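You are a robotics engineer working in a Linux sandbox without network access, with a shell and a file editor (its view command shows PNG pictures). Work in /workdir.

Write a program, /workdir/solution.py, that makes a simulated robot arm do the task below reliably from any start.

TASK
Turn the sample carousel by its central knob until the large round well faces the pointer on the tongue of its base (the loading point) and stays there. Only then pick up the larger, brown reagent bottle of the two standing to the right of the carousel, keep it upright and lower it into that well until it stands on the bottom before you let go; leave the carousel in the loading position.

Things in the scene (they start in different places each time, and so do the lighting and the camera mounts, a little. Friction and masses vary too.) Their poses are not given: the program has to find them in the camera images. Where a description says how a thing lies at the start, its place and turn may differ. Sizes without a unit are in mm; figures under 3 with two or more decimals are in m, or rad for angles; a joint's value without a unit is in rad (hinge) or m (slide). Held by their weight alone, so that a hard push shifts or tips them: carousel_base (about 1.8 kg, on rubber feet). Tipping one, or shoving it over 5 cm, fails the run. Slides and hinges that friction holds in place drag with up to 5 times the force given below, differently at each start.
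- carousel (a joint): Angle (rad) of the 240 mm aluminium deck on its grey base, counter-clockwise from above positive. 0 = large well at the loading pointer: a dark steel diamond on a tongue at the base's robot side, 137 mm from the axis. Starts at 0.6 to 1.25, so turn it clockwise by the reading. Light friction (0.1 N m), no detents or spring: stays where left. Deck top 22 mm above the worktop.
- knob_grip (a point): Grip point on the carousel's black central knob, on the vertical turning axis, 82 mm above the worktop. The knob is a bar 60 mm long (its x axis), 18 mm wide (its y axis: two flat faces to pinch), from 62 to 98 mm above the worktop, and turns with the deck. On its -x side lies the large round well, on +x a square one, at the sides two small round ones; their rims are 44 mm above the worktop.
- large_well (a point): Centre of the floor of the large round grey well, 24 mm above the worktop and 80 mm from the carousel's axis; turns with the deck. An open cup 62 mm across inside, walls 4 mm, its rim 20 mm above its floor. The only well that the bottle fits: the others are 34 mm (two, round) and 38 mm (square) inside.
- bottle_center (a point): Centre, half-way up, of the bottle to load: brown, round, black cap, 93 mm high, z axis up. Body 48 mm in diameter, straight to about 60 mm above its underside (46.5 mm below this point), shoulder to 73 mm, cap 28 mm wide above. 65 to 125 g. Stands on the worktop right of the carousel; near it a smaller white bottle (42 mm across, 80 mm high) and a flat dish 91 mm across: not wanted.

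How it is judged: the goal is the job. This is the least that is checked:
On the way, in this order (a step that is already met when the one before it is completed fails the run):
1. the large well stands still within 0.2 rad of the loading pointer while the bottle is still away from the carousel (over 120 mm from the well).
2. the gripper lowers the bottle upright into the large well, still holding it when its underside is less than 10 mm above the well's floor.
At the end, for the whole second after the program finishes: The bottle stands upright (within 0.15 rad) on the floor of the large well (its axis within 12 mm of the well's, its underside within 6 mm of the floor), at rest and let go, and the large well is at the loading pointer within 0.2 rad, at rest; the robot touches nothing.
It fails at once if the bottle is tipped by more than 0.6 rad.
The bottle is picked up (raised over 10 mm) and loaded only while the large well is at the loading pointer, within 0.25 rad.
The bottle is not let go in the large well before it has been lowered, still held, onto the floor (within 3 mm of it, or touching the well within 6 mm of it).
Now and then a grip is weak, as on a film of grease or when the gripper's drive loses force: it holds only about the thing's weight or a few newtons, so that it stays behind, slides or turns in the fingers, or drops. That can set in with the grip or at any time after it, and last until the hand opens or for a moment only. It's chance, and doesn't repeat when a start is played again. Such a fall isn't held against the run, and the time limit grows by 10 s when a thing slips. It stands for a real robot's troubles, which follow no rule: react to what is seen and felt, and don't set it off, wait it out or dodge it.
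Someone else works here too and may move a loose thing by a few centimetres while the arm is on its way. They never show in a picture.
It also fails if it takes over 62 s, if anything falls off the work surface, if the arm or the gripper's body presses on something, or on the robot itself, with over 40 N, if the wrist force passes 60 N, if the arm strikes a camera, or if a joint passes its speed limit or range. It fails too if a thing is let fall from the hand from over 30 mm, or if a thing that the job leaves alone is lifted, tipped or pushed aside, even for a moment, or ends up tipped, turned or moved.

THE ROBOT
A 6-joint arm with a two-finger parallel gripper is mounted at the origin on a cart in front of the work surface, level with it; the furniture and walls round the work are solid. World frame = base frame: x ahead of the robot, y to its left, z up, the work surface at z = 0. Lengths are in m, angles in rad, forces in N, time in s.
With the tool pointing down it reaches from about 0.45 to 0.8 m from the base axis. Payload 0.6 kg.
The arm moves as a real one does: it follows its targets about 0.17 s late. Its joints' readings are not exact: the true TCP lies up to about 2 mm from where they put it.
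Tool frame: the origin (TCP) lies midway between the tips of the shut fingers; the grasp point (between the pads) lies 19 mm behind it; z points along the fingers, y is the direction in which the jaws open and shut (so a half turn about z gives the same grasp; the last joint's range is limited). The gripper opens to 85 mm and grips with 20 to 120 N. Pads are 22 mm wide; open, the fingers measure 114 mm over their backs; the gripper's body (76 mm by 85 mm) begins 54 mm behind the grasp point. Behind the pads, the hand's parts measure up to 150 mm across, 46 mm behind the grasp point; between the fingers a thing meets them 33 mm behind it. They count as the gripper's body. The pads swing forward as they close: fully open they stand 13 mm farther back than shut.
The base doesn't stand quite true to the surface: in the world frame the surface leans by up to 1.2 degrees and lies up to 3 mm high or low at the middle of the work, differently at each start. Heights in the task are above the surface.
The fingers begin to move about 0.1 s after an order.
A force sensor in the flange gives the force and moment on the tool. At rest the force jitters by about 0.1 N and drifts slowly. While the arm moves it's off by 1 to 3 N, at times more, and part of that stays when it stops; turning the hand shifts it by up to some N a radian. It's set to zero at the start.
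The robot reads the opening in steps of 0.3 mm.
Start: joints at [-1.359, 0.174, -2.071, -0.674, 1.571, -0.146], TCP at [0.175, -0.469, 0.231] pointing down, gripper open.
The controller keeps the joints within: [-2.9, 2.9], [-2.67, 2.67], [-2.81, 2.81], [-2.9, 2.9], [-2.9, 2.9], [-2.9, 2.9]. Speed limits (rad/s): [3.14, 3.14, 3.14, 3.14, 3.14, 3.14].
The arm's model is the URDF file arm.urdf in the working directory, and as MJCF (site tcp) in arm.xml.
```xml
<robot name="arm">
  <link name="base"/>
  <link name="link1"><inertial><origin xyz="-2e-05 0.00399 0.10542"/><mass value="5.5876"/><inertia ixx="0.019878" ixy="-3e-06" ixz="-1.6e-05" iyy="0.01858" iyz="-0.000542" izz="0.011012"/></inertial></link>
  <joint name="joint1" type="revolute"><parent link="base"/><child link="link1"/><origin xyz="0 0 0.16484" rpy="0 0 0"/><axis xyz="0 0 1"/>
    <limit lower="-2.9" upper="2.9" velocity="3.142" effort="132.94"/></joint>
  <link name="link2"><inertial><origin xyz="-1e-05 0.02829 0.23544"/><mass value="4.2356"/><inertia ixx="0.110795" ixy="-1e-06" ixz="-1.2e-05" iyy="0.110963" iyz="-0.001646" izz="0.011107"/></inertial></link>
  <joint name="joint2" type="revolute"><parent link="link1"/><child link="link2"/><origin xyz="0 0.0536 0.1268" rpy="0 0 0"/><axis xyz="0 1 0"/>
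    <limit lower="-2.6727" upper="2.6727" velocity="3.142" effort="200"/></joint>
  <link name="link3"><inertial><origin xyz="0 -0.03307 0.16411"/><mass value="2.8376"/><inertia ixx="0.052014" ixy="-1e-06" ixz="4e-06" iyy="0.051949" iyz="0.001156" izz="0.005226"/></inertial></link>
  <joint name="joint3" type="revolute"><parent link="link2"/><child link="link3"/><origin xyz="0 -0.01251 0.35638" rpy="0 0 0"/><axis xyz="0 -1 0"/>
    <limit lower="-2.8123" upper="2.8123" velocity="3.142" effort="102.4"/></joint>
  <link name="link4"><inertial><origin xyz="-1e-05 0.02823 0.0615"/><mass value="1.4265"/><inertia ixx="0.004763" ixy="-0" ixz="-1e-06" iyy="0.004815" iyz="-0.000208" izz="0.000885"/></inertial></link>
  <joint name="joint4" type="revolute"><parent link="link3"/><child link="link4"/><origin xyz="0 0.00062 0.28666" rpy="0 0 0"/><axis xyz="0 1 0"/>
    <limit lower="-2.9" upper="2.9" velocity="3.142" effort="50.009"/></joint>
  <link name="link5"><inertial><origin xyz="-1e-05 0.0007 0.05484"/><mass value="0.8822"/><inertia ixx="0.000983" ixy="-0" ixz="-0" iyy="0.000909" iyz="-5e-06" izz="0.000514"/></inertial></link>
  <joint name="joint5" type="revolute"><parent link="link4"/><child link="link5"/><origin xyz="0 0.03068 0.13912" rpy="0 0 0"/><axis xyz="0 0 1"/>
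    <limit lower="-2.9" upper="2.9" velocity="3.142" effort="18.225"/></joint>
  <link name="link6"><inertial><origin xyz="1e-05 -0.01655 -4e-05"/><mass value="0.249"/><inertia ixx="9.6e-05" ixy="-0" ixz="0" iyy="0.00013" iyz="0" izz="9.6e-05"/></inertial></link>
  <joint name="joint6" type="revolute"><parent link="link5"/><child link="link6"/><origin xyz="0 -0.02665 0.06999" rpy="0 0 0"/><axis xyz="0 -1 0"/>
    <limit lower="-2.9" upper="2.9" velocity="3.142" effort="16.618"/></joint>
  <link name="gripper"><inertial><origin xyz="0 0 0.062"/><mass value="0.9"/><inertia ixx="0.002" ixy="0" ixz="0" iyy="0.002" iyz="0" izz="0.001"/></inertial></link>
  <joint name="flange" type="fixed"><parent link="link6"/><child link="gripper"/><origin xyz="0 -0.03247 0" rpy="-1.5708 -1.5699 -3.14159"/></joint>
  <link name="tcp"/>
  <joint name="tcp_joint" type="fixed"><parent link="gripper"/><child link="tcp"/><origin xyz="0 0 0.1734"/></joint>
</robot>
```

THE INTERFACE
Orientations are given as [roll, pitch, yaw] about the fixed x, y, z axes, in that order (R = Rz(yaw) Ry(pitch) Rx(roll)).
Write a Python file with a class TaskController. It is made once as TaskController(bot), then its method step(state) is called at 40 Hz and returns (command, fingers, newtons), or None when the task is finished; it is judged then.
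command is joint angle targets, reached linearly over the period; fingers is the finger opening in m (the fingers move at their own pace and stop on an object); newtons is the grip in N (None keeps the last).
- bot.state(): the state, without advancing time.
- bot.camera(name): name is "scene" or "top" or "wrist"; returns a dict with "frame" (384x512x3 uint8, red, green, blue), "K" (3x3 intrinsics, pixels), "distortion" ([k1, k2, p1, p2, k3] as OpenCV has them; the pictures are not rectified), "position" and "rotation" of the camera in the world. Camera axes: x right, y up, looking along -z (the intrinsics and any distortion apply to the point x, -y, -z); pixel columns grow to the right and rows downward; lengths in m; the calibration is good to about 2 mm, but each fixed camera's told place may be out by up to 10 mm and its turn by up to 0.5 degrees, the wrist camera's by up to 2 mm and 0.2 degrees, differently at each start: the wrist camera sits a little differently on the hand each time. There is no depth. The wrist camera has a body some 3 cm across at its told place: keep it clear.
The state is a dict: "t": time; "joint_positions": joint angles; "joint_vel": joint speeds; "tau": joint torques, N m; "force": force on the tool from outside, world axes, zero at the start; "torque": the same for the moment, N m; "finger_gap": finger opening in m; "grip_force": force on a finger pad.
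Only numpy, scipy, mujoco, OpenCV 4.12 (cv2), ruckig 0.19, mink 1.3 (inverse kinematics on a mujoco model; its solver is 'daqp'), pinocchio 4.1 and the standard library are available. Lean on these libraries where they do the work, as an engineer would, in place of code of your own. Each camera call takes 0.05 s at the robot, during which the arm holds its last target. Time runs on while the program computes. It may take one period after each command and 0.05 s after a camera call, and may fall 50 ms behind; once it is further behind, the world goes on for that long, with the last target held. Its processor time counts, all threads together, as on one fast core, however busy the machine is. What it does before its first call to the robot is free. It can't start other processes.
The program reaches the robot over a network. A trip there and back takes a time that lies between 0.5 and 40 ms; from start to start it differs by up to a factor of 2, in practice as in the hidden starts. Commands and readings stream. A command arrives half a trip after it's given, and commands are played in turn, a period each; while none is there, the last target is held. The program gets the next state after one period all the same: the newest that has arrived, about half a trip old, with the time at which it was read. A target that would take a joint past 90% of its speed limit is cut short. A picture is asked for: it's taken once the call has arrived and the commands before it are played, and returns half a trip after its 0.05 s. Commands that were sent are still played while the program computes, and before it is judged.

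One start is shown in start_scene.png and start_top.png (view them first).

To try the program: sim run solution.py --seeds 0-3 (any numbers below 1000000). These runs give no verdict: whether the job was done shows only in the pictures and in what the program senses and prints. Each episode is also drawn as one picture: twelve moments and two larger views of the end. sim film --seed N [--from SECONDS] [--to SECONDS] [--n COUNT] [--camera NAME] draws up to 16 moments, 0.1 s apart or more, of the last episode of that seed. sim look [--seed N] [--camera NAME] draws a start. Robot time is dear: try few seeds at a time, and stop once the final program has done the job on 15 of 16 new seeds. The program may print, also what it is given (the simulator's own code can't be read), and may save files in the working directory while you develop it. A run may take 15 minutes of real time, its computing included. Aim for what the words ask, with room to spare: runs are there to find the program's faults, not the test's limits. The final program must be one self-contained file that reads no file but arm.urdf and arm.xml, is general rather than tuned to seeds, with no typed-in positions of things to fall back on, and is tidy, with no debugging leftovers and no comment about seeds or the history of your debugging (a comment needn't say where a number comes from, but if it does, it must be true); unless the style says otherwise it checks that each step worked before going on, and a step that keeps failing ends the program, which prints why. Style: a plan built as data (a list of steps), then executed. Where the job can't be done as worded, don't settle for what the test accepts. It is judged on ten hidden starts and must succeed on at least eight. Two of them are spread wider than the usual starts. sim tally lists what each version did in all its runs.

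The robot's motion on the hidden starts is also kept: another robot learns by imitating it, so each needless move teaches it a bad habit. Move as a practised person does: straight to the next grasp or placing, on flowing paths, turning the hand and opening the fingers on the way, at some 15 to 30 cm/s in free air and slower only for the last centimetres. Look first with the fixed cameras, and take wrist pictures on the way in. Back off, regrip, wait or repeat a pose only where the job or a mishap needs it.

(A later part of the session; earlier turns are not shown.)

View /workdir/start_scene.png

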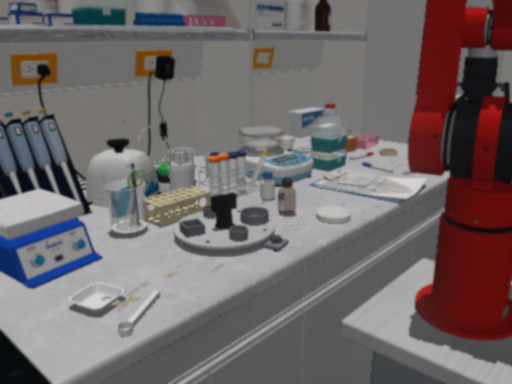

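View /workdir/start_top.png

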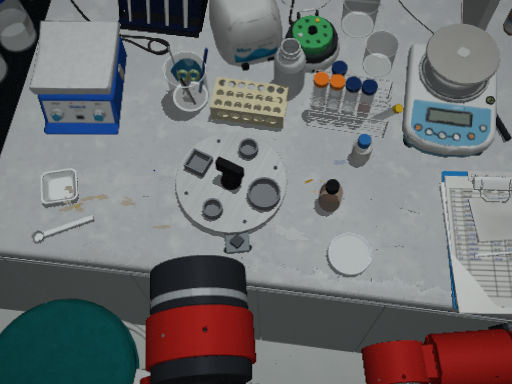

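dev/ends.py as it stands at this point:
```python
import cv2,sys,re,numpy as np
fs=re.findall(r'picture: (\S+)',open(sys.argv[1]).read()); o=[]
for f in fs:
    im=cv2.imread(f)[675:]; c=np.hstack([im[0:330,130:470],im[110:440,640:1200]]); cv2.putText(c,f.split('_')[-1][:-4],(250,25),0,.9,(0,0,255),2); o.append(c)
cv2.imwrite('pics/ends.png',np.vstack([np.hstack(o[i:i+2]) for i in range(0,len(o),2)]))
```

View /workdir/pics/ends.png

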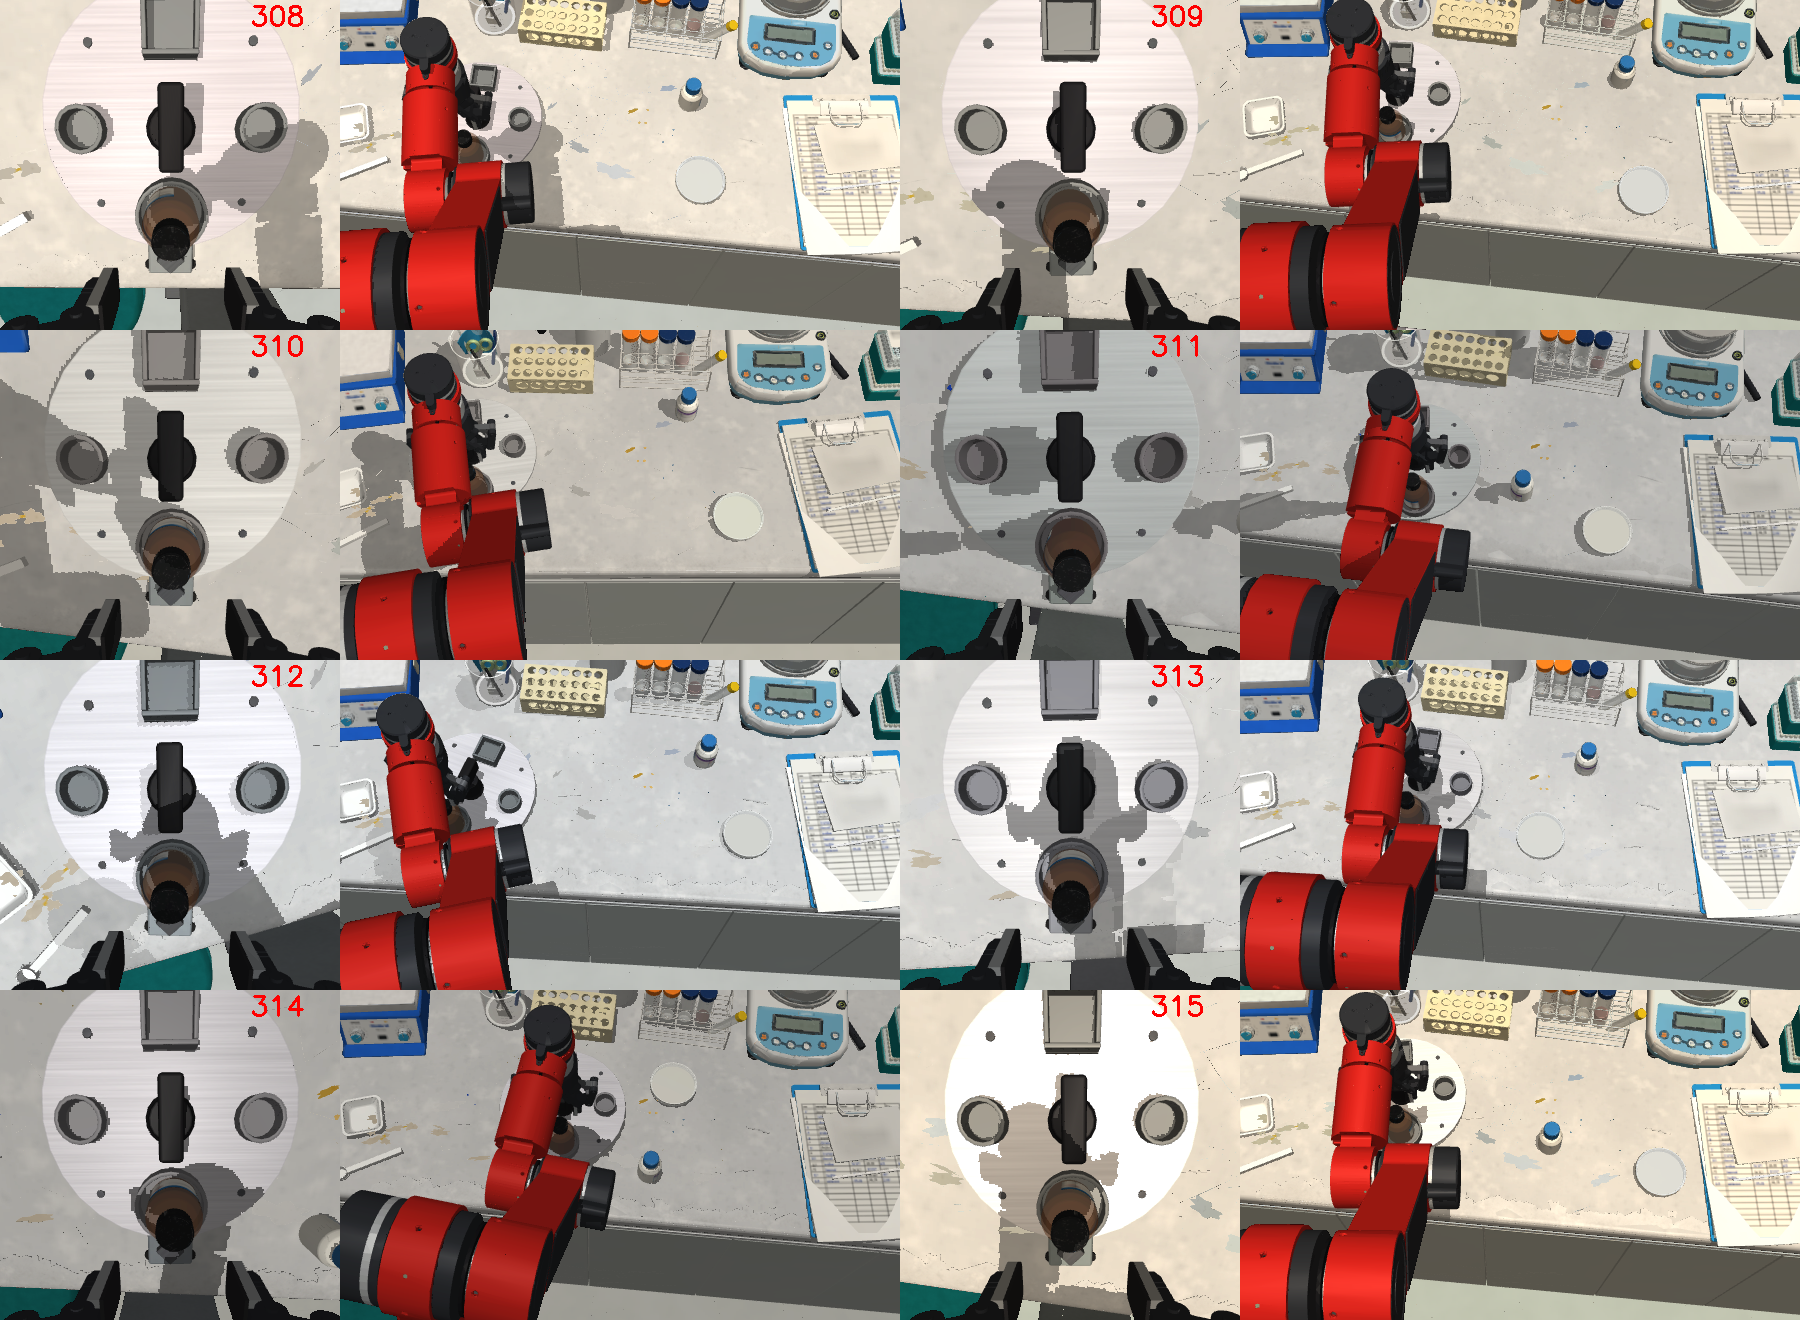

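```bash
cd /workdir; sim run solution.py --seeds 316-323 > dev/final6.txt; grep -v drawn dev/final6.txt | grep -v printed; python dev/ends.py dev/final6.txt; sim film --seed 313 --from 9.6 --to 14.2 --n 16 --camera scene
```

```text
seed 316: ran (13.92 s, 0.24 s of it while the program computed)
  peaks (forces smoothed over 0.04 s; joint_speed as a share of its limit): {'wrist_N': 14.91, 'joint_speed': 0.31}; upsets: ['reagent_bottle was moved 19 mm at 2.5 s']
    Done at 12.6 s.
seed 317: ran (14.61 s, 0.23 s of it while the program computed)
  peaks (forces smoothed over 0.04 s; joint_speed as a share of its limit): {'wrist_N': 13.91, 'joint_speed': 0.31}; upsets: ['reagent_bottle was moved 32 mm at 1.7 s']
    Done at 13.3 s.
seed 318: ran (16.73 s, 0.22 s of it while the program computed)
  peaks (forces smoothed over 0.04 s; joint_speed as a share of its limit): {'wrist_N': 10.95, 'joint_speed': 0.32}
    Done at 15.4 s.
seed 319: ran (17.06 s, 0.25 s of it while the program computed)
  peaks (forces smoothed over 0.04 s; joint_speed as a share of its limit): {'wrist_N': 9.2, 'joint_speed': 0.32}; upsets: ['reagent_bottle was moved 15 mm at 8.3 s']
    Done at 15.8 s.
seed 320: ran (15.92 s, 0.27 s of it while the program computed)
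  peaks (forces smoothed over 0.04 s; joint_speed as a share of its limit): {'wrist_N': 6.7, 'joint_speed': 0.32}
    Done at 14.6 s.
seed 321: ran (15.39 s, 0.22 s of it while the program computed)
  peaks (forces smoothed over 0.04 s; joint_speed as a share of its limit): {'wrist_N': 9.75, 'joint_speed': 0.32}
    Done at 14.1 s.
seed 322: ran (16.53 s, 0.13 s of it while the program computed)
  peaks (forces smoothed over 0.04 s; joint_speed as a share of its limit): {'wrist_N': 13.15, 'joint_speed': 0.32}
    Done at 15.2 s.
seed 323: ran (16.07 s, 0.13 s of it while the program computed)
  peaks (forces smoothed over 0.04 s; joint_speed as a share of its limit): {'wrist_N': 8.6, 'joint_speed': 0.31}
    Done at 14.8 s.
8 run
picture: /workdir/pics/part_4_313.png
```

View /workdir/pics/ends.png

View /workdir/pics/part_4_313.png

```bash
cd /workdir; sim tally | tail -40; sed -n 320,705p solution.py
```

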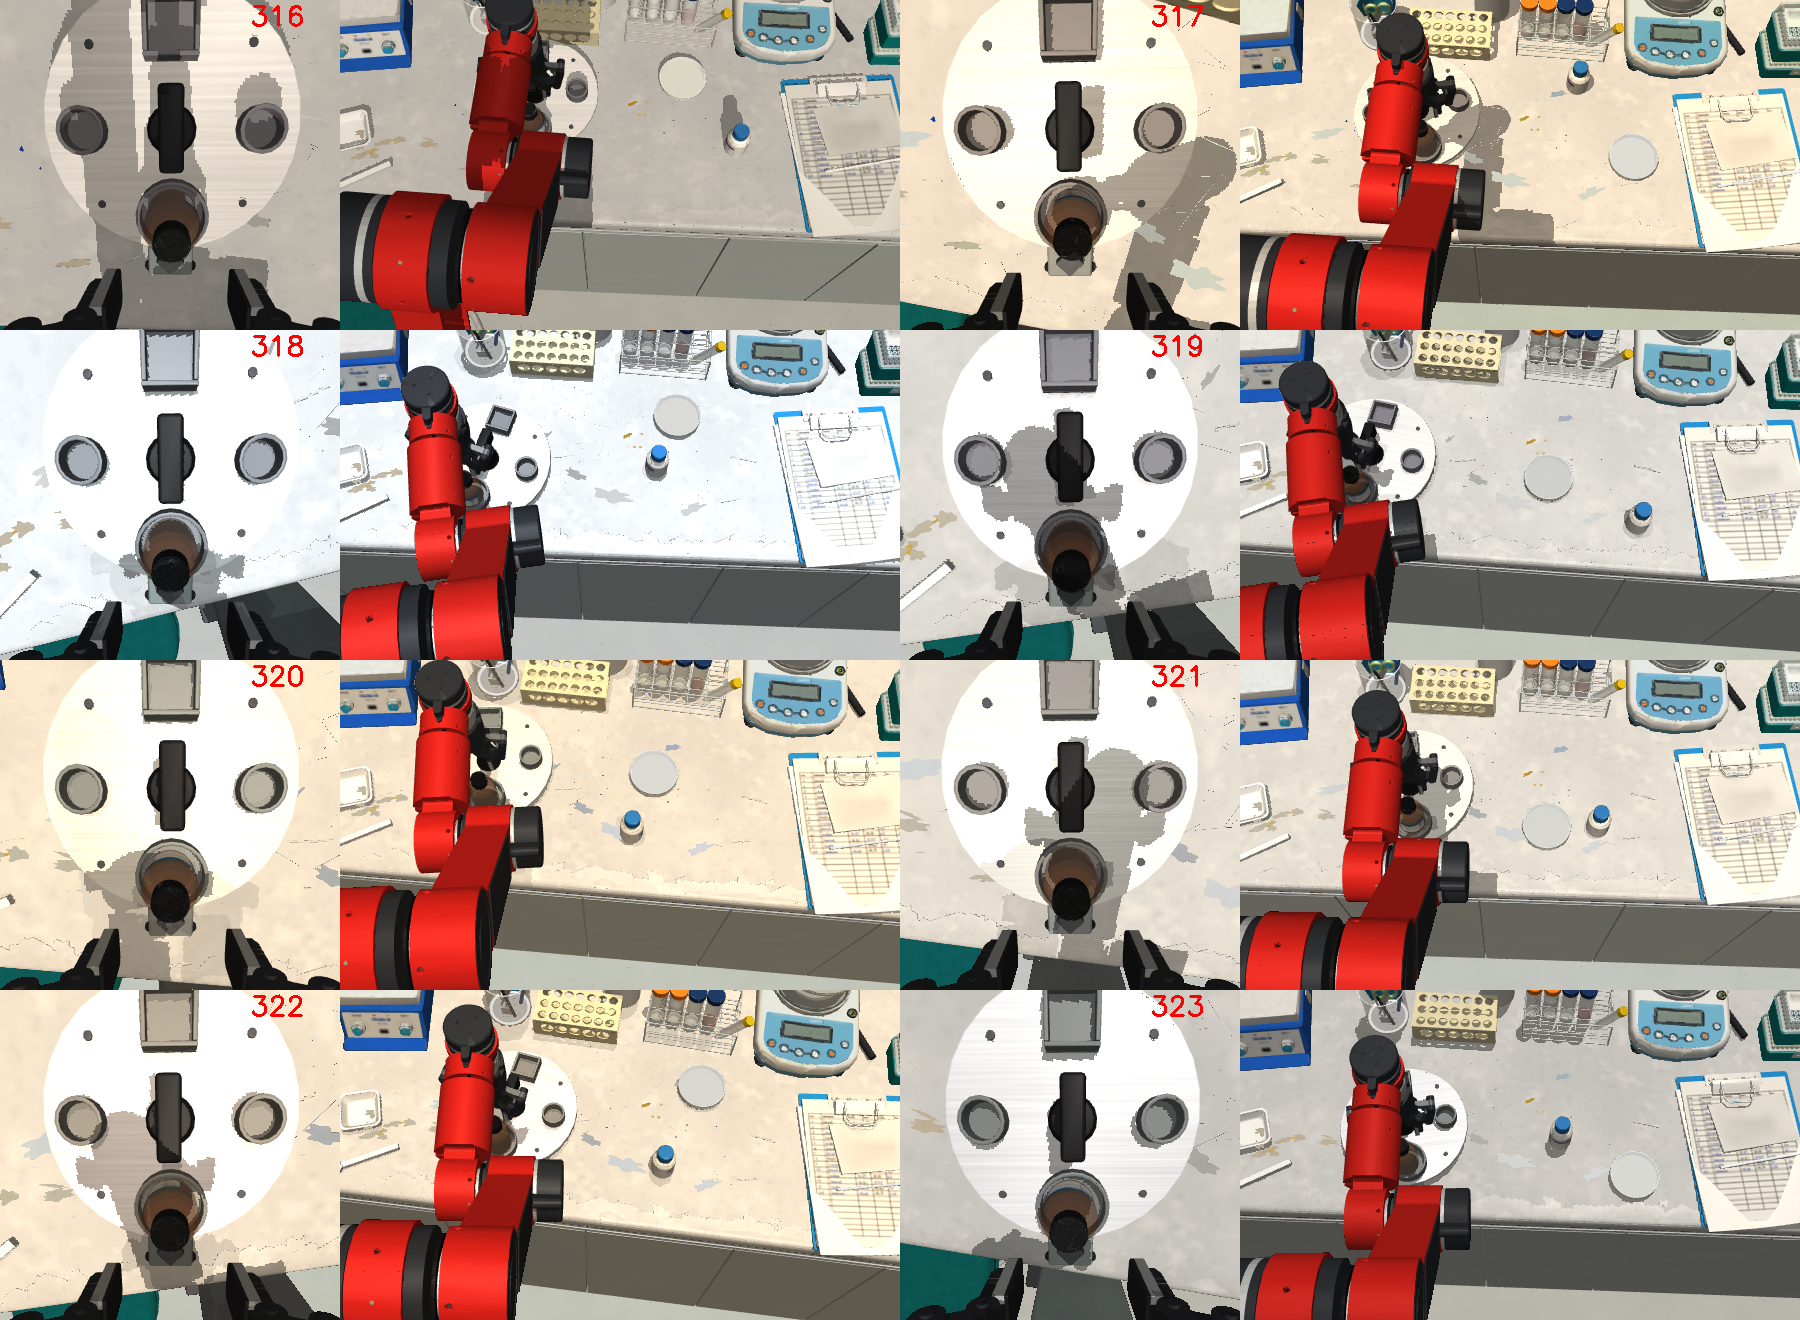

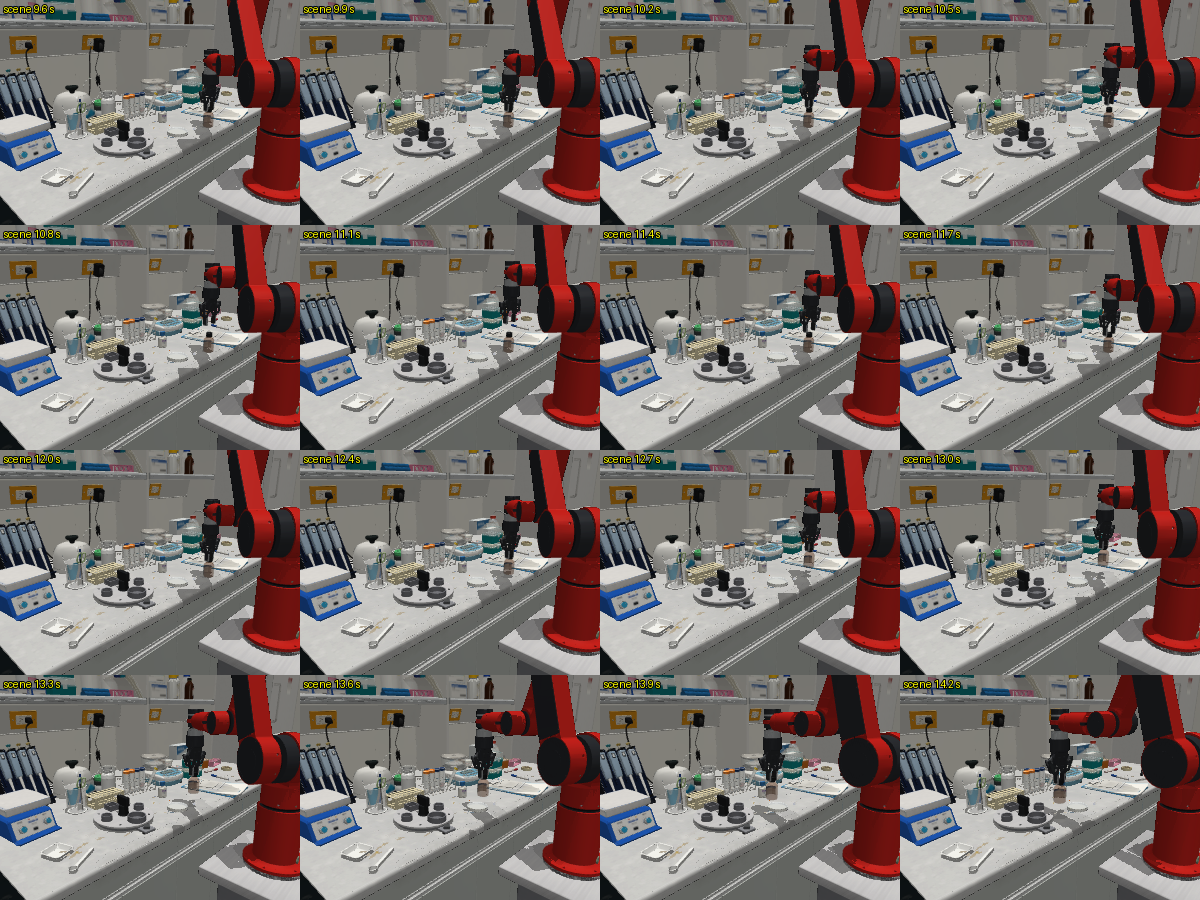

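```text
versions 1-4: 25 runs
version 5, dev/wrapped.py: 7 runs, on seeds 10-16; peak wrist force 35 N, highest fall 808 mm, largest shift of a thing to be left alone 0 mm
version 6, dev/wrapped.py: 4 runs, on seeds 17-20; peak wrist force 20 N, highest fall 3 mm, largest shift of a thing to be left alone 0 mm
version 7, solution.py: 8 runs, on seeds 100-107; peak wrist force 39 N, highest fall 0 mm, largest shift of a thing to be left alone 0 mm
version 8, dev/wrapped.py: 2 runs, on seeds 103,106; peak wrist force 39 N, highest fall 0 mm, largest shift of a thing to be left alone 0 mm
version 9, dev/wrapped.py: 5 runs, on seeds 0,6,103,106,212; peak wrist force 23 N, highest fall 0 mm, largest shift of a thing to be left alone 0 mm
version 10, solution.py: 16 runs, on seeds 200-215; peak wrist force 24 N, highest fall 0 mm, largest shift of a thing to be left alone 0 mm
version 11, dev/wrapped.py: 2 runs, on seeds 19,212; peak wrist force 12 N, highest fall 0 mm, largest shift of a thing to be left alone 0 mm
version 12, dev/wrapped.py: 1 runs, on seeds 212; peak wrist force 9 N, highest fall 0 mm, largest shift of a thing to be left alone 0 mm
version 13, dev/wrapped.py: 3 runs, on seeds 21-23; peak wrist force 17 N, highest fall 0 mm, largest shift of a thing to be left alone 0 mm
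version 14, solution.py: 8 runs, on seeds 300-307; peak wrist force 24 N, highest fall 0 mm, largest shift of a thing to be left alone 0 mm
version 15, dev/wrapped.py: 1 runs, on seeds 301; peak wrist force 12 N, highest fall 0 mm, largest shift of a thing to be left alone 0 mm
version 16, solution.py as it stands: 16 runs, on seeds 308-323; peak wrist force 15 N, highest fall 0 mm, largest shift of a thing to be left alone 0 mm
        def residuals(p):
            e = misfit(p) / scale
            return np.r_[scale * np.sign(e) * np.sqrt(np.log1p(e * e)), (p - guess) / spread]

        pose = least_squares(residuals, pose, method="lm", x_scale=[1e-3, 1e-3, 1e-3, 1e-2],
                             xtol=1e-4, ftol=1e-3).x
    return pose, (np.abs(misfit(pose)) < 1.0).sum() / len(points)


def find_carousel(view):
    """The best fit among the likeliest places in each strip of the bench; returns its pose and support."""
    fits = []
    for y in (-0.2, 0.0, 0.2):
        strip = np.array([BENCH_X, y, 0, 0])
        rough, _ = search(view, CAROUSEL, strip, (BENCH_REACH, 0.1), np.arange(-0.2, 2.1, 0.16), detail=15)
        rough, _ = search(view, CAROUSEL, rough, 0.02, rough[3] + np.arange(-0.16, 0.17, 0.08))
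        fits.append(fit(view, CAROUSEL, rough))
    return max(fits, key=lambda f: f[1])


class Track:
    """A thing's pose, fused from wrist pictures; it starts afresh when the thing has moved."""

    def __init__(self, parts, pose):
        self.parts, self.pose = parts, np.array(pose)
        self.last_fit = None    # pose and support in the latest picture alone
        self.forget()

    def forget(self):
        self.information = np.diag(1 / np.array([0.05, 0.05, 0.005]) ** 2)
        self.seen = False

    def update(self, view, reach=0.06, turns=(0.0,)):
        """Look for the thing near its last pose, and turned from it by each of turns; True if found."""
        pose, support = fit(view, self.parts, self.pose) if self.seen else (self.pose, 0.0)
        if support < 0.7:
            rough, match = search(view, self.parts, self.pose, reach, self.pose[3] + np.array(turns))
            if match > 0.35:
                pose, support = max((pose, support), fit(view, self.parts, rough), key=lambda f: f[1])
        self.last_fit = pose, support
        if support < MIN_SUPPORT:
            return False
        if apart(pose, self.pose) > 0.005:
            self.forget()
        # A picture tells the direction to a thing far better than the distance.
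        ray = pose[:3] + [0, 0, middle_height(self.parts)] - view.eye
        distance = np.linalg.norm(ray)
        along = np.outer(ray, ray) / distance ** 2
        information = (np.eye(3) - along) / (0.003 * distance) ** 2 + along / (0.012 * distance) ** 2
        self.information += information
        step = np.linalg.solve(self.information, information @ (pose - self.pose)[:3])
        self.pose, self.seen = np.r_[self.pose[:3] + step, pose[3]], True
        return True


class Pointer:
    """The deck yaw at which the large well faces the pointer, from the evidence of several pictures."""

    def __init__(self, deck_yaw):
        self.yaws = deck_yaw - np.arange(0.35, 1.5, 0.008)
        self.scores = np.zeros(len(self.yaws))

    def update(self, view, carousel):
        self.scores += sweep(view, POINTER, np.array([[*carousel[:3], yaw] for yaw in self.yaws]))

    @property
    def yaw(self):
        return self.yaws[self.scores.argmax()]

    @property
    def certain(self):
        rivals = self.scores[np.abs(self.yaws - self.yaw) > 0.08]
        return self.scores.max() > max(1.4 * rivals.max(), 2.5)


# ---------------------------------------------------------------------------------------- motion

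@dataclass
class Stroke:
    """A straight move from rest to rest; the hand's path is the sum of the strokes under way."""
    direction: np.ndarray
    timing: ruckig.Trajectory
    t: float = 0.0

    def left(self):
        end = self.timing.duration
        return self.direction * (self.timing.at_time(end)[0][0] - self.timing.at_time(min(self.t, end))[0][0])

    def velocity(self):
        return self.direction * self.timing.at_time(min(self.t, self.timing.duration))[1][0]


class Arm:
    """Turns overlapping strokes of the downward-pointing hand into joint targets."""

    def __init__(self):
        self.configuration = mink.Configuration(mujoco.MjModel.from_xml_path("arm.xml"))
        self.reading = mink.Configuration(self.configuration.model)
        self.limits = [mink.ConfigurationLimit(self.configuration.model)]
        self.task = mink.FrameTask("tcp", "site", position_cost=1.0, orientation_cost=0.5)
        self.planner = ruckig.Ruckig(1)
        self.strokes = []
        self.goal = None

    def frame(self, joints, name="tcp", kind="site"):
        """Position and rotation matrix of a frame of the arm at these joint angles."""
        self.reading.update(joints)
        frame = self.reading.get_transform_frame_to_world(name, kind)
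        return frame.translation(), frame.rotation().as_matrix()

    @staticmethod
    def as_pose(position, rotation):
        return np.r_[position, np.arctan2(rotation[1, 0], rotation[0, 0])]

    def start(self, joints):
        self.configuration.update(joints)
        self.goal = self.as_pose(*self.frame(joints))

    @property
    def pose(self):
        return self.goal - sum((stroke.left() for stroke in self.strokes), np.zeros(4))

    @property
    def time_left(self):
        return max((stroke.timing.duration - stroke.t for stroke in self.strokes), default=0.0)

    @staticmethod
    def length(change):
        return max(np.linalg.norm(change[:3]), abs(change[3]) * TURN_RADIUS)

    def timing(self, **wanted):
        request, timing = ruckig.InputParameter(1), ruckig.Trajectory(1)
        request.max_acceleration, request.max_jerk = [ACCELERATION], [JERK]
        for name, value in wanted.items():
            setattr(request, name, value)
        self.planner.calculate(request, timing)
        return timing

    def move(self, goal, speed, duration=None):
        """Add the stroke from the present goal to a new one; it blends with those under way."""
        change = goal - self.goal
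        length = self.length(change)
        if length > 1e-5:
            timing = self.timing(target_position=[length], max_velocity=[speed], minimum_duration=duration)
            self.strokes.append(Stroke(change / length, timing))
            self.goal = np.array(goal)

    def amend(self, goal):
        """Shift the goal, spreading the correction over the rest of the move."""
        self.move(goal, NEAR_SPEED, self.time_left or None)

    def brake(self):
        velocity = sum((stroke.velocity() for stroke in self.strokes), np.zeros(4))
        self.stop_at(self.pose)
        speed = self.length(velocity)
        if speed > 1e-3:
            timing = self.timing(control_interface=ruckig.ControlInterface.Velocity, current_velocity=[speed],
                                 max_acceleration=[2 * ACCELERATION], max_jerk=[4 * JERK])
            self.strokes = [Stroke(velocity / speed, timing)]
            self.goal = self.goal + self.strokes[0].left()

    def stop_at(self, pose):
        self.goal, self.strokes = np.array(pose), []

    def advance(self):
        """The joint targets for the next period."""
        for stroke in self.strokes:
            stroke.t += PERIOD
        self.strokes = [stroke for stroke in self.strokes if stroke.t < stroke.timing.duration]
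        pose = self.pose
        rotation = mink.SO3.from_rpy_radians(np.pi, 0.0, pose[3])
        self.task.set_target(mink.SE3.from_rotation_and_translation(rotation, pose[:3]))
        for _ in range(2):
            change = mink.solve_ik(self.configuration, [self.task], 1.0, "daqp", 1e-5, limits=self.limits)
            self.configuration.integrate_inplace(change, 1.0)
        return self.configuration.q


def plan_route(start, end, obstacles):
    """The bottle's cheapest way, straight or gently bent, past or over obstacles (centre, radius, top).

    Returns the bend or None, the height to clear, and the distance to the first thing in the way."""
    line = end - start
    across = np.array([-line[1], line[0]]) / max(np.linalg.norm(line), 1e-6)
    bends = [start + share * line + offset * across
             for share in (0.3, 0.5, 0.7) for offset in np.arange(-0.06, 0.07, 0.02)]
    # Stay between the two ends in x: beyond them lie the bench's edge and its other equipment.
    bends = [b for b in bends if min(start[0], end[0]) - 0.02 < b[0] < max(start[0], end[0]) + 0.02]
    routes = []
    for bend in [None, *bends]:
        via = (start + end) / 2 if bend is None else bend
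        path = np.vstack([np.linspace(start, via, 40), np.linspace(via, end, 40)])
        height, free_run = 0.0, np.inf
        for centre, radius, top in obstacles:
            over = path[apart(path.T, centre) < radius + BOTTLE_RADIUS + 0.012]
            if len(over):
                height, free_run = max(height, top), min(free_run, apart(over[0], start))
        cost = apart(start, via) + apart(via, end) + 2 * height + (0 if bend is None else 0.005)
        routes.append((cost, bend, height, free_run))
    return min(routes, key=lambda route: route[0])[1:]


# ------------------------------------------------------------------------------------------- job

class TaskController:
    """Executes PLAN. Steps are generators that yield once per control period."""

    def __init__(self, bot):
        self.bot = bot
        self.arm = Arm()
        self.state = bot.state()
        self.arm.start(self.state["joint_positions"])
        self.opening, self.grip = self.state["finger_gap"], LIGHT_GRIP
        self.forces = []        # the latest force readings
        self.free_force = None  # the reading just before the fingers last closed
        self.mount = None       # wrist camera in the tool frame
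        self.carousel = self.pointer = self.bottle = self.white = None
        self.hang = None        # held bottle's pose less the hand's
        self.job = self.execute(PLAN)

    def step(self, state):
        self.state = state
        self.forces = self.forces[-7:] + [state["force"]]
        try:
            next(self.job)
        except StopIteration:
            return None
        return self.arm.advance(), self.opening, self.grip

    def execute(self, plan):
        names = [step.name for step in plan]
        failures = dict.fromkeys(names, 0)
        index = 0
        while index < len(plan):
            step = plan[index]
            try:
                yield from step.action(self)
                index += 1
            except StepFailed as failure:
                failures[step.name] += 1
                print(f"{self.state['t']:.1f} s, '{step.name}' failed: {failure}")
                self.arm.brake()
                yield from self.finish_move()
                if failures[step.name] >= MAX_TRIES:
                    print(f"Giving up: '{step.name}' failed {MAX_TRIES} times.")
                    return
                index = names.index(failure.resume or step.on_failure)
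            except JobFailed as failure:
                print(f"Giving up at '{step.name}': {failure}")
                return
        print(f"Done at {self.state['t']:.1f} s.")

    # Senses

    @property
    def hand(self):
        return self.arm.as_pose(*self.arm.frame(self.state["joint_positions"]))

    @property
    def force(self):
        return np.mean(self.forces, 0)

    @property
    def gap(self):
        return self.state["finger_gap"]

    @property
    def firm(self):
        return self.state["grip_force"] > 0.5 * LIGHT_GRIP

    @property
    def misalignment(self):
        return self.carousel.pose[3] - self.pointer.yaw

    @property
    def well(self):
        """Pose of the centre of the large well's floor."""
        return np.r_[placed([-WELL_ORBIT, 0, FLOOR_Z], self.carousel.pose), 0.0]

    def wrist_view(self):
        view = View(self.bot.camera("wrist"))
        rotation = view.axes @ self.mount[1].T
        position = view.eye - rotation @ self.mount[0]
        view.hand = self.arm.as_pose(position, rotation)
        view.hide(solid @ rotation.T + position for solid in hand_solids(self.gap))
        return view

    def look_at_carousel(self, wide=False):
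        view = self.wrist_view()
        if wide:
            found = self.carousel.update(view, 0.12, np.arange(-1.2, 1.3, 0.12))
        else:
            found = self.carousel.update(view, turns=SMALL_TURNS)
        pose, support = self.carousel.last_fit
        if support > 0.35 and view.hand[2] > KNOB_TOP:      # even a blurred picture shows where the pointer is
            yield
            self.pointer.update(view, pose)
            yield
            self.find_bottle(view)
        return found and self.pointer.certain

    def look_at_bottle(self, wide=False):
        view = self.wrist_view()
        found = self.find_bottle(view, 0.20 if wide else 0.06)
        yield
        if self.white is not None:
            pose, match = search(view, WHITE_BOTTLE, self.white, 0.05)
            if match > 0.6:
                self.white = pose
        if found and self.on_deck(self.bottle.pose):
            view.hide(placed(part.vertices, self.bottle.pose) for part in BOTTLE)
            self.carousel.update(view, turns=np.arange(-0.3, 0.4, 0.1))
        return found

    def on_deck(self, pose):
        return apart(pose, self.carousel.pose) < DECK_RADIUS

    def find_bottle(self, view, reach=0.06):
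        """A bottle not yet seen up close is looked for on the worktop and, if near the deck, on that too."""
        if self.bottle.seen:
            return self.bottle.update(view, reach)
        levels = [0.0, FLOOR_Z] if apart(self.bottle.pose, self.carousel.pose) < DECK_RADIUS + reach else [0.0]
        for level in levels:
            guess = np.r_[self.bottle.pose[:2], self.carousel.pose[2] + level, 0.0]
            track = Track(BOTTLE, guess)
            if track.update(view, reach) and self.on_deck(track.pose) == (level > 0):
                self.bottle = track
                return True
        return False

    def look_at_held_bottle(self):
        """Measure from its cap how far down the bottle hangs; returns the view with the bottle masked out."""
        view = self.wrist_view()
        hangs = np.array([np.r_[self.hang[:2], -z, 0.0] for z in np.arange(0.068, BOTTLE_TOP + 0.003, 0.0005)])
        scores = sweep(view, [CAP], view.hand + hangs)
        if scores.max() > 2.0:
            self.hang = hangs[scores.argmax()]
        view.hide(placed(part.vertices, view.hand + self.hang) for part in BOTTLE)
        return view

    # Building blocks

    def until(self, condition, guard=None):
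        """Let the move run until the condition holds or the move is over; the guard may fail the step."""
        while True:
            if guard:
                guard()
            if condition() or not self.arm.strokes:
                return
            yield

    def finish_move(self, guard=None):
        yield from self.until(lambda: False, guard)

    def until_within(self, distance, guard=None):
        yield from self.until(lambda: np.linalg.norm((self.arm.goal - self.arm.pose)[:3]) < distance, guard)

    def wait(self, condition, timeout, guard=None):
        """Let periods pass until the condition holds; False if it has not after the timeout."""
        for _ in range(round(timeout / PERIOD)):
            if guard:
                guard()
            if condition():
                return True
            yield
        return False

    def bump_guard(self):
        """A guard that unloads the hand and fails the step when the hand meets something below it."""
        rest = self.force[2]

        def guard():
            if self.state["force"][2] - rest > BUMP_FORCE:
                self.arm.stop_at(raised(self.hand, 0.002))
                raise StepFailed("the hand met something on the way down")
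        return guard

    def give_way(self):
        """Shift the hand with the force on it, so that it turns about the carousel's own axis."""
        push = self.state["force"] - self.free_force
        self.arm.goal[:3] += GIVE_RATE * PERIOD * (push - np.clip(push, -GIVE_BAND, GIVE_BAND))

    def holding_guard(self):
        """Squeezes harder when the grip gives, and fails the step when the bottle is gone."""
        if not self.firm:
            self.grip = TIGHT_GRIP
```

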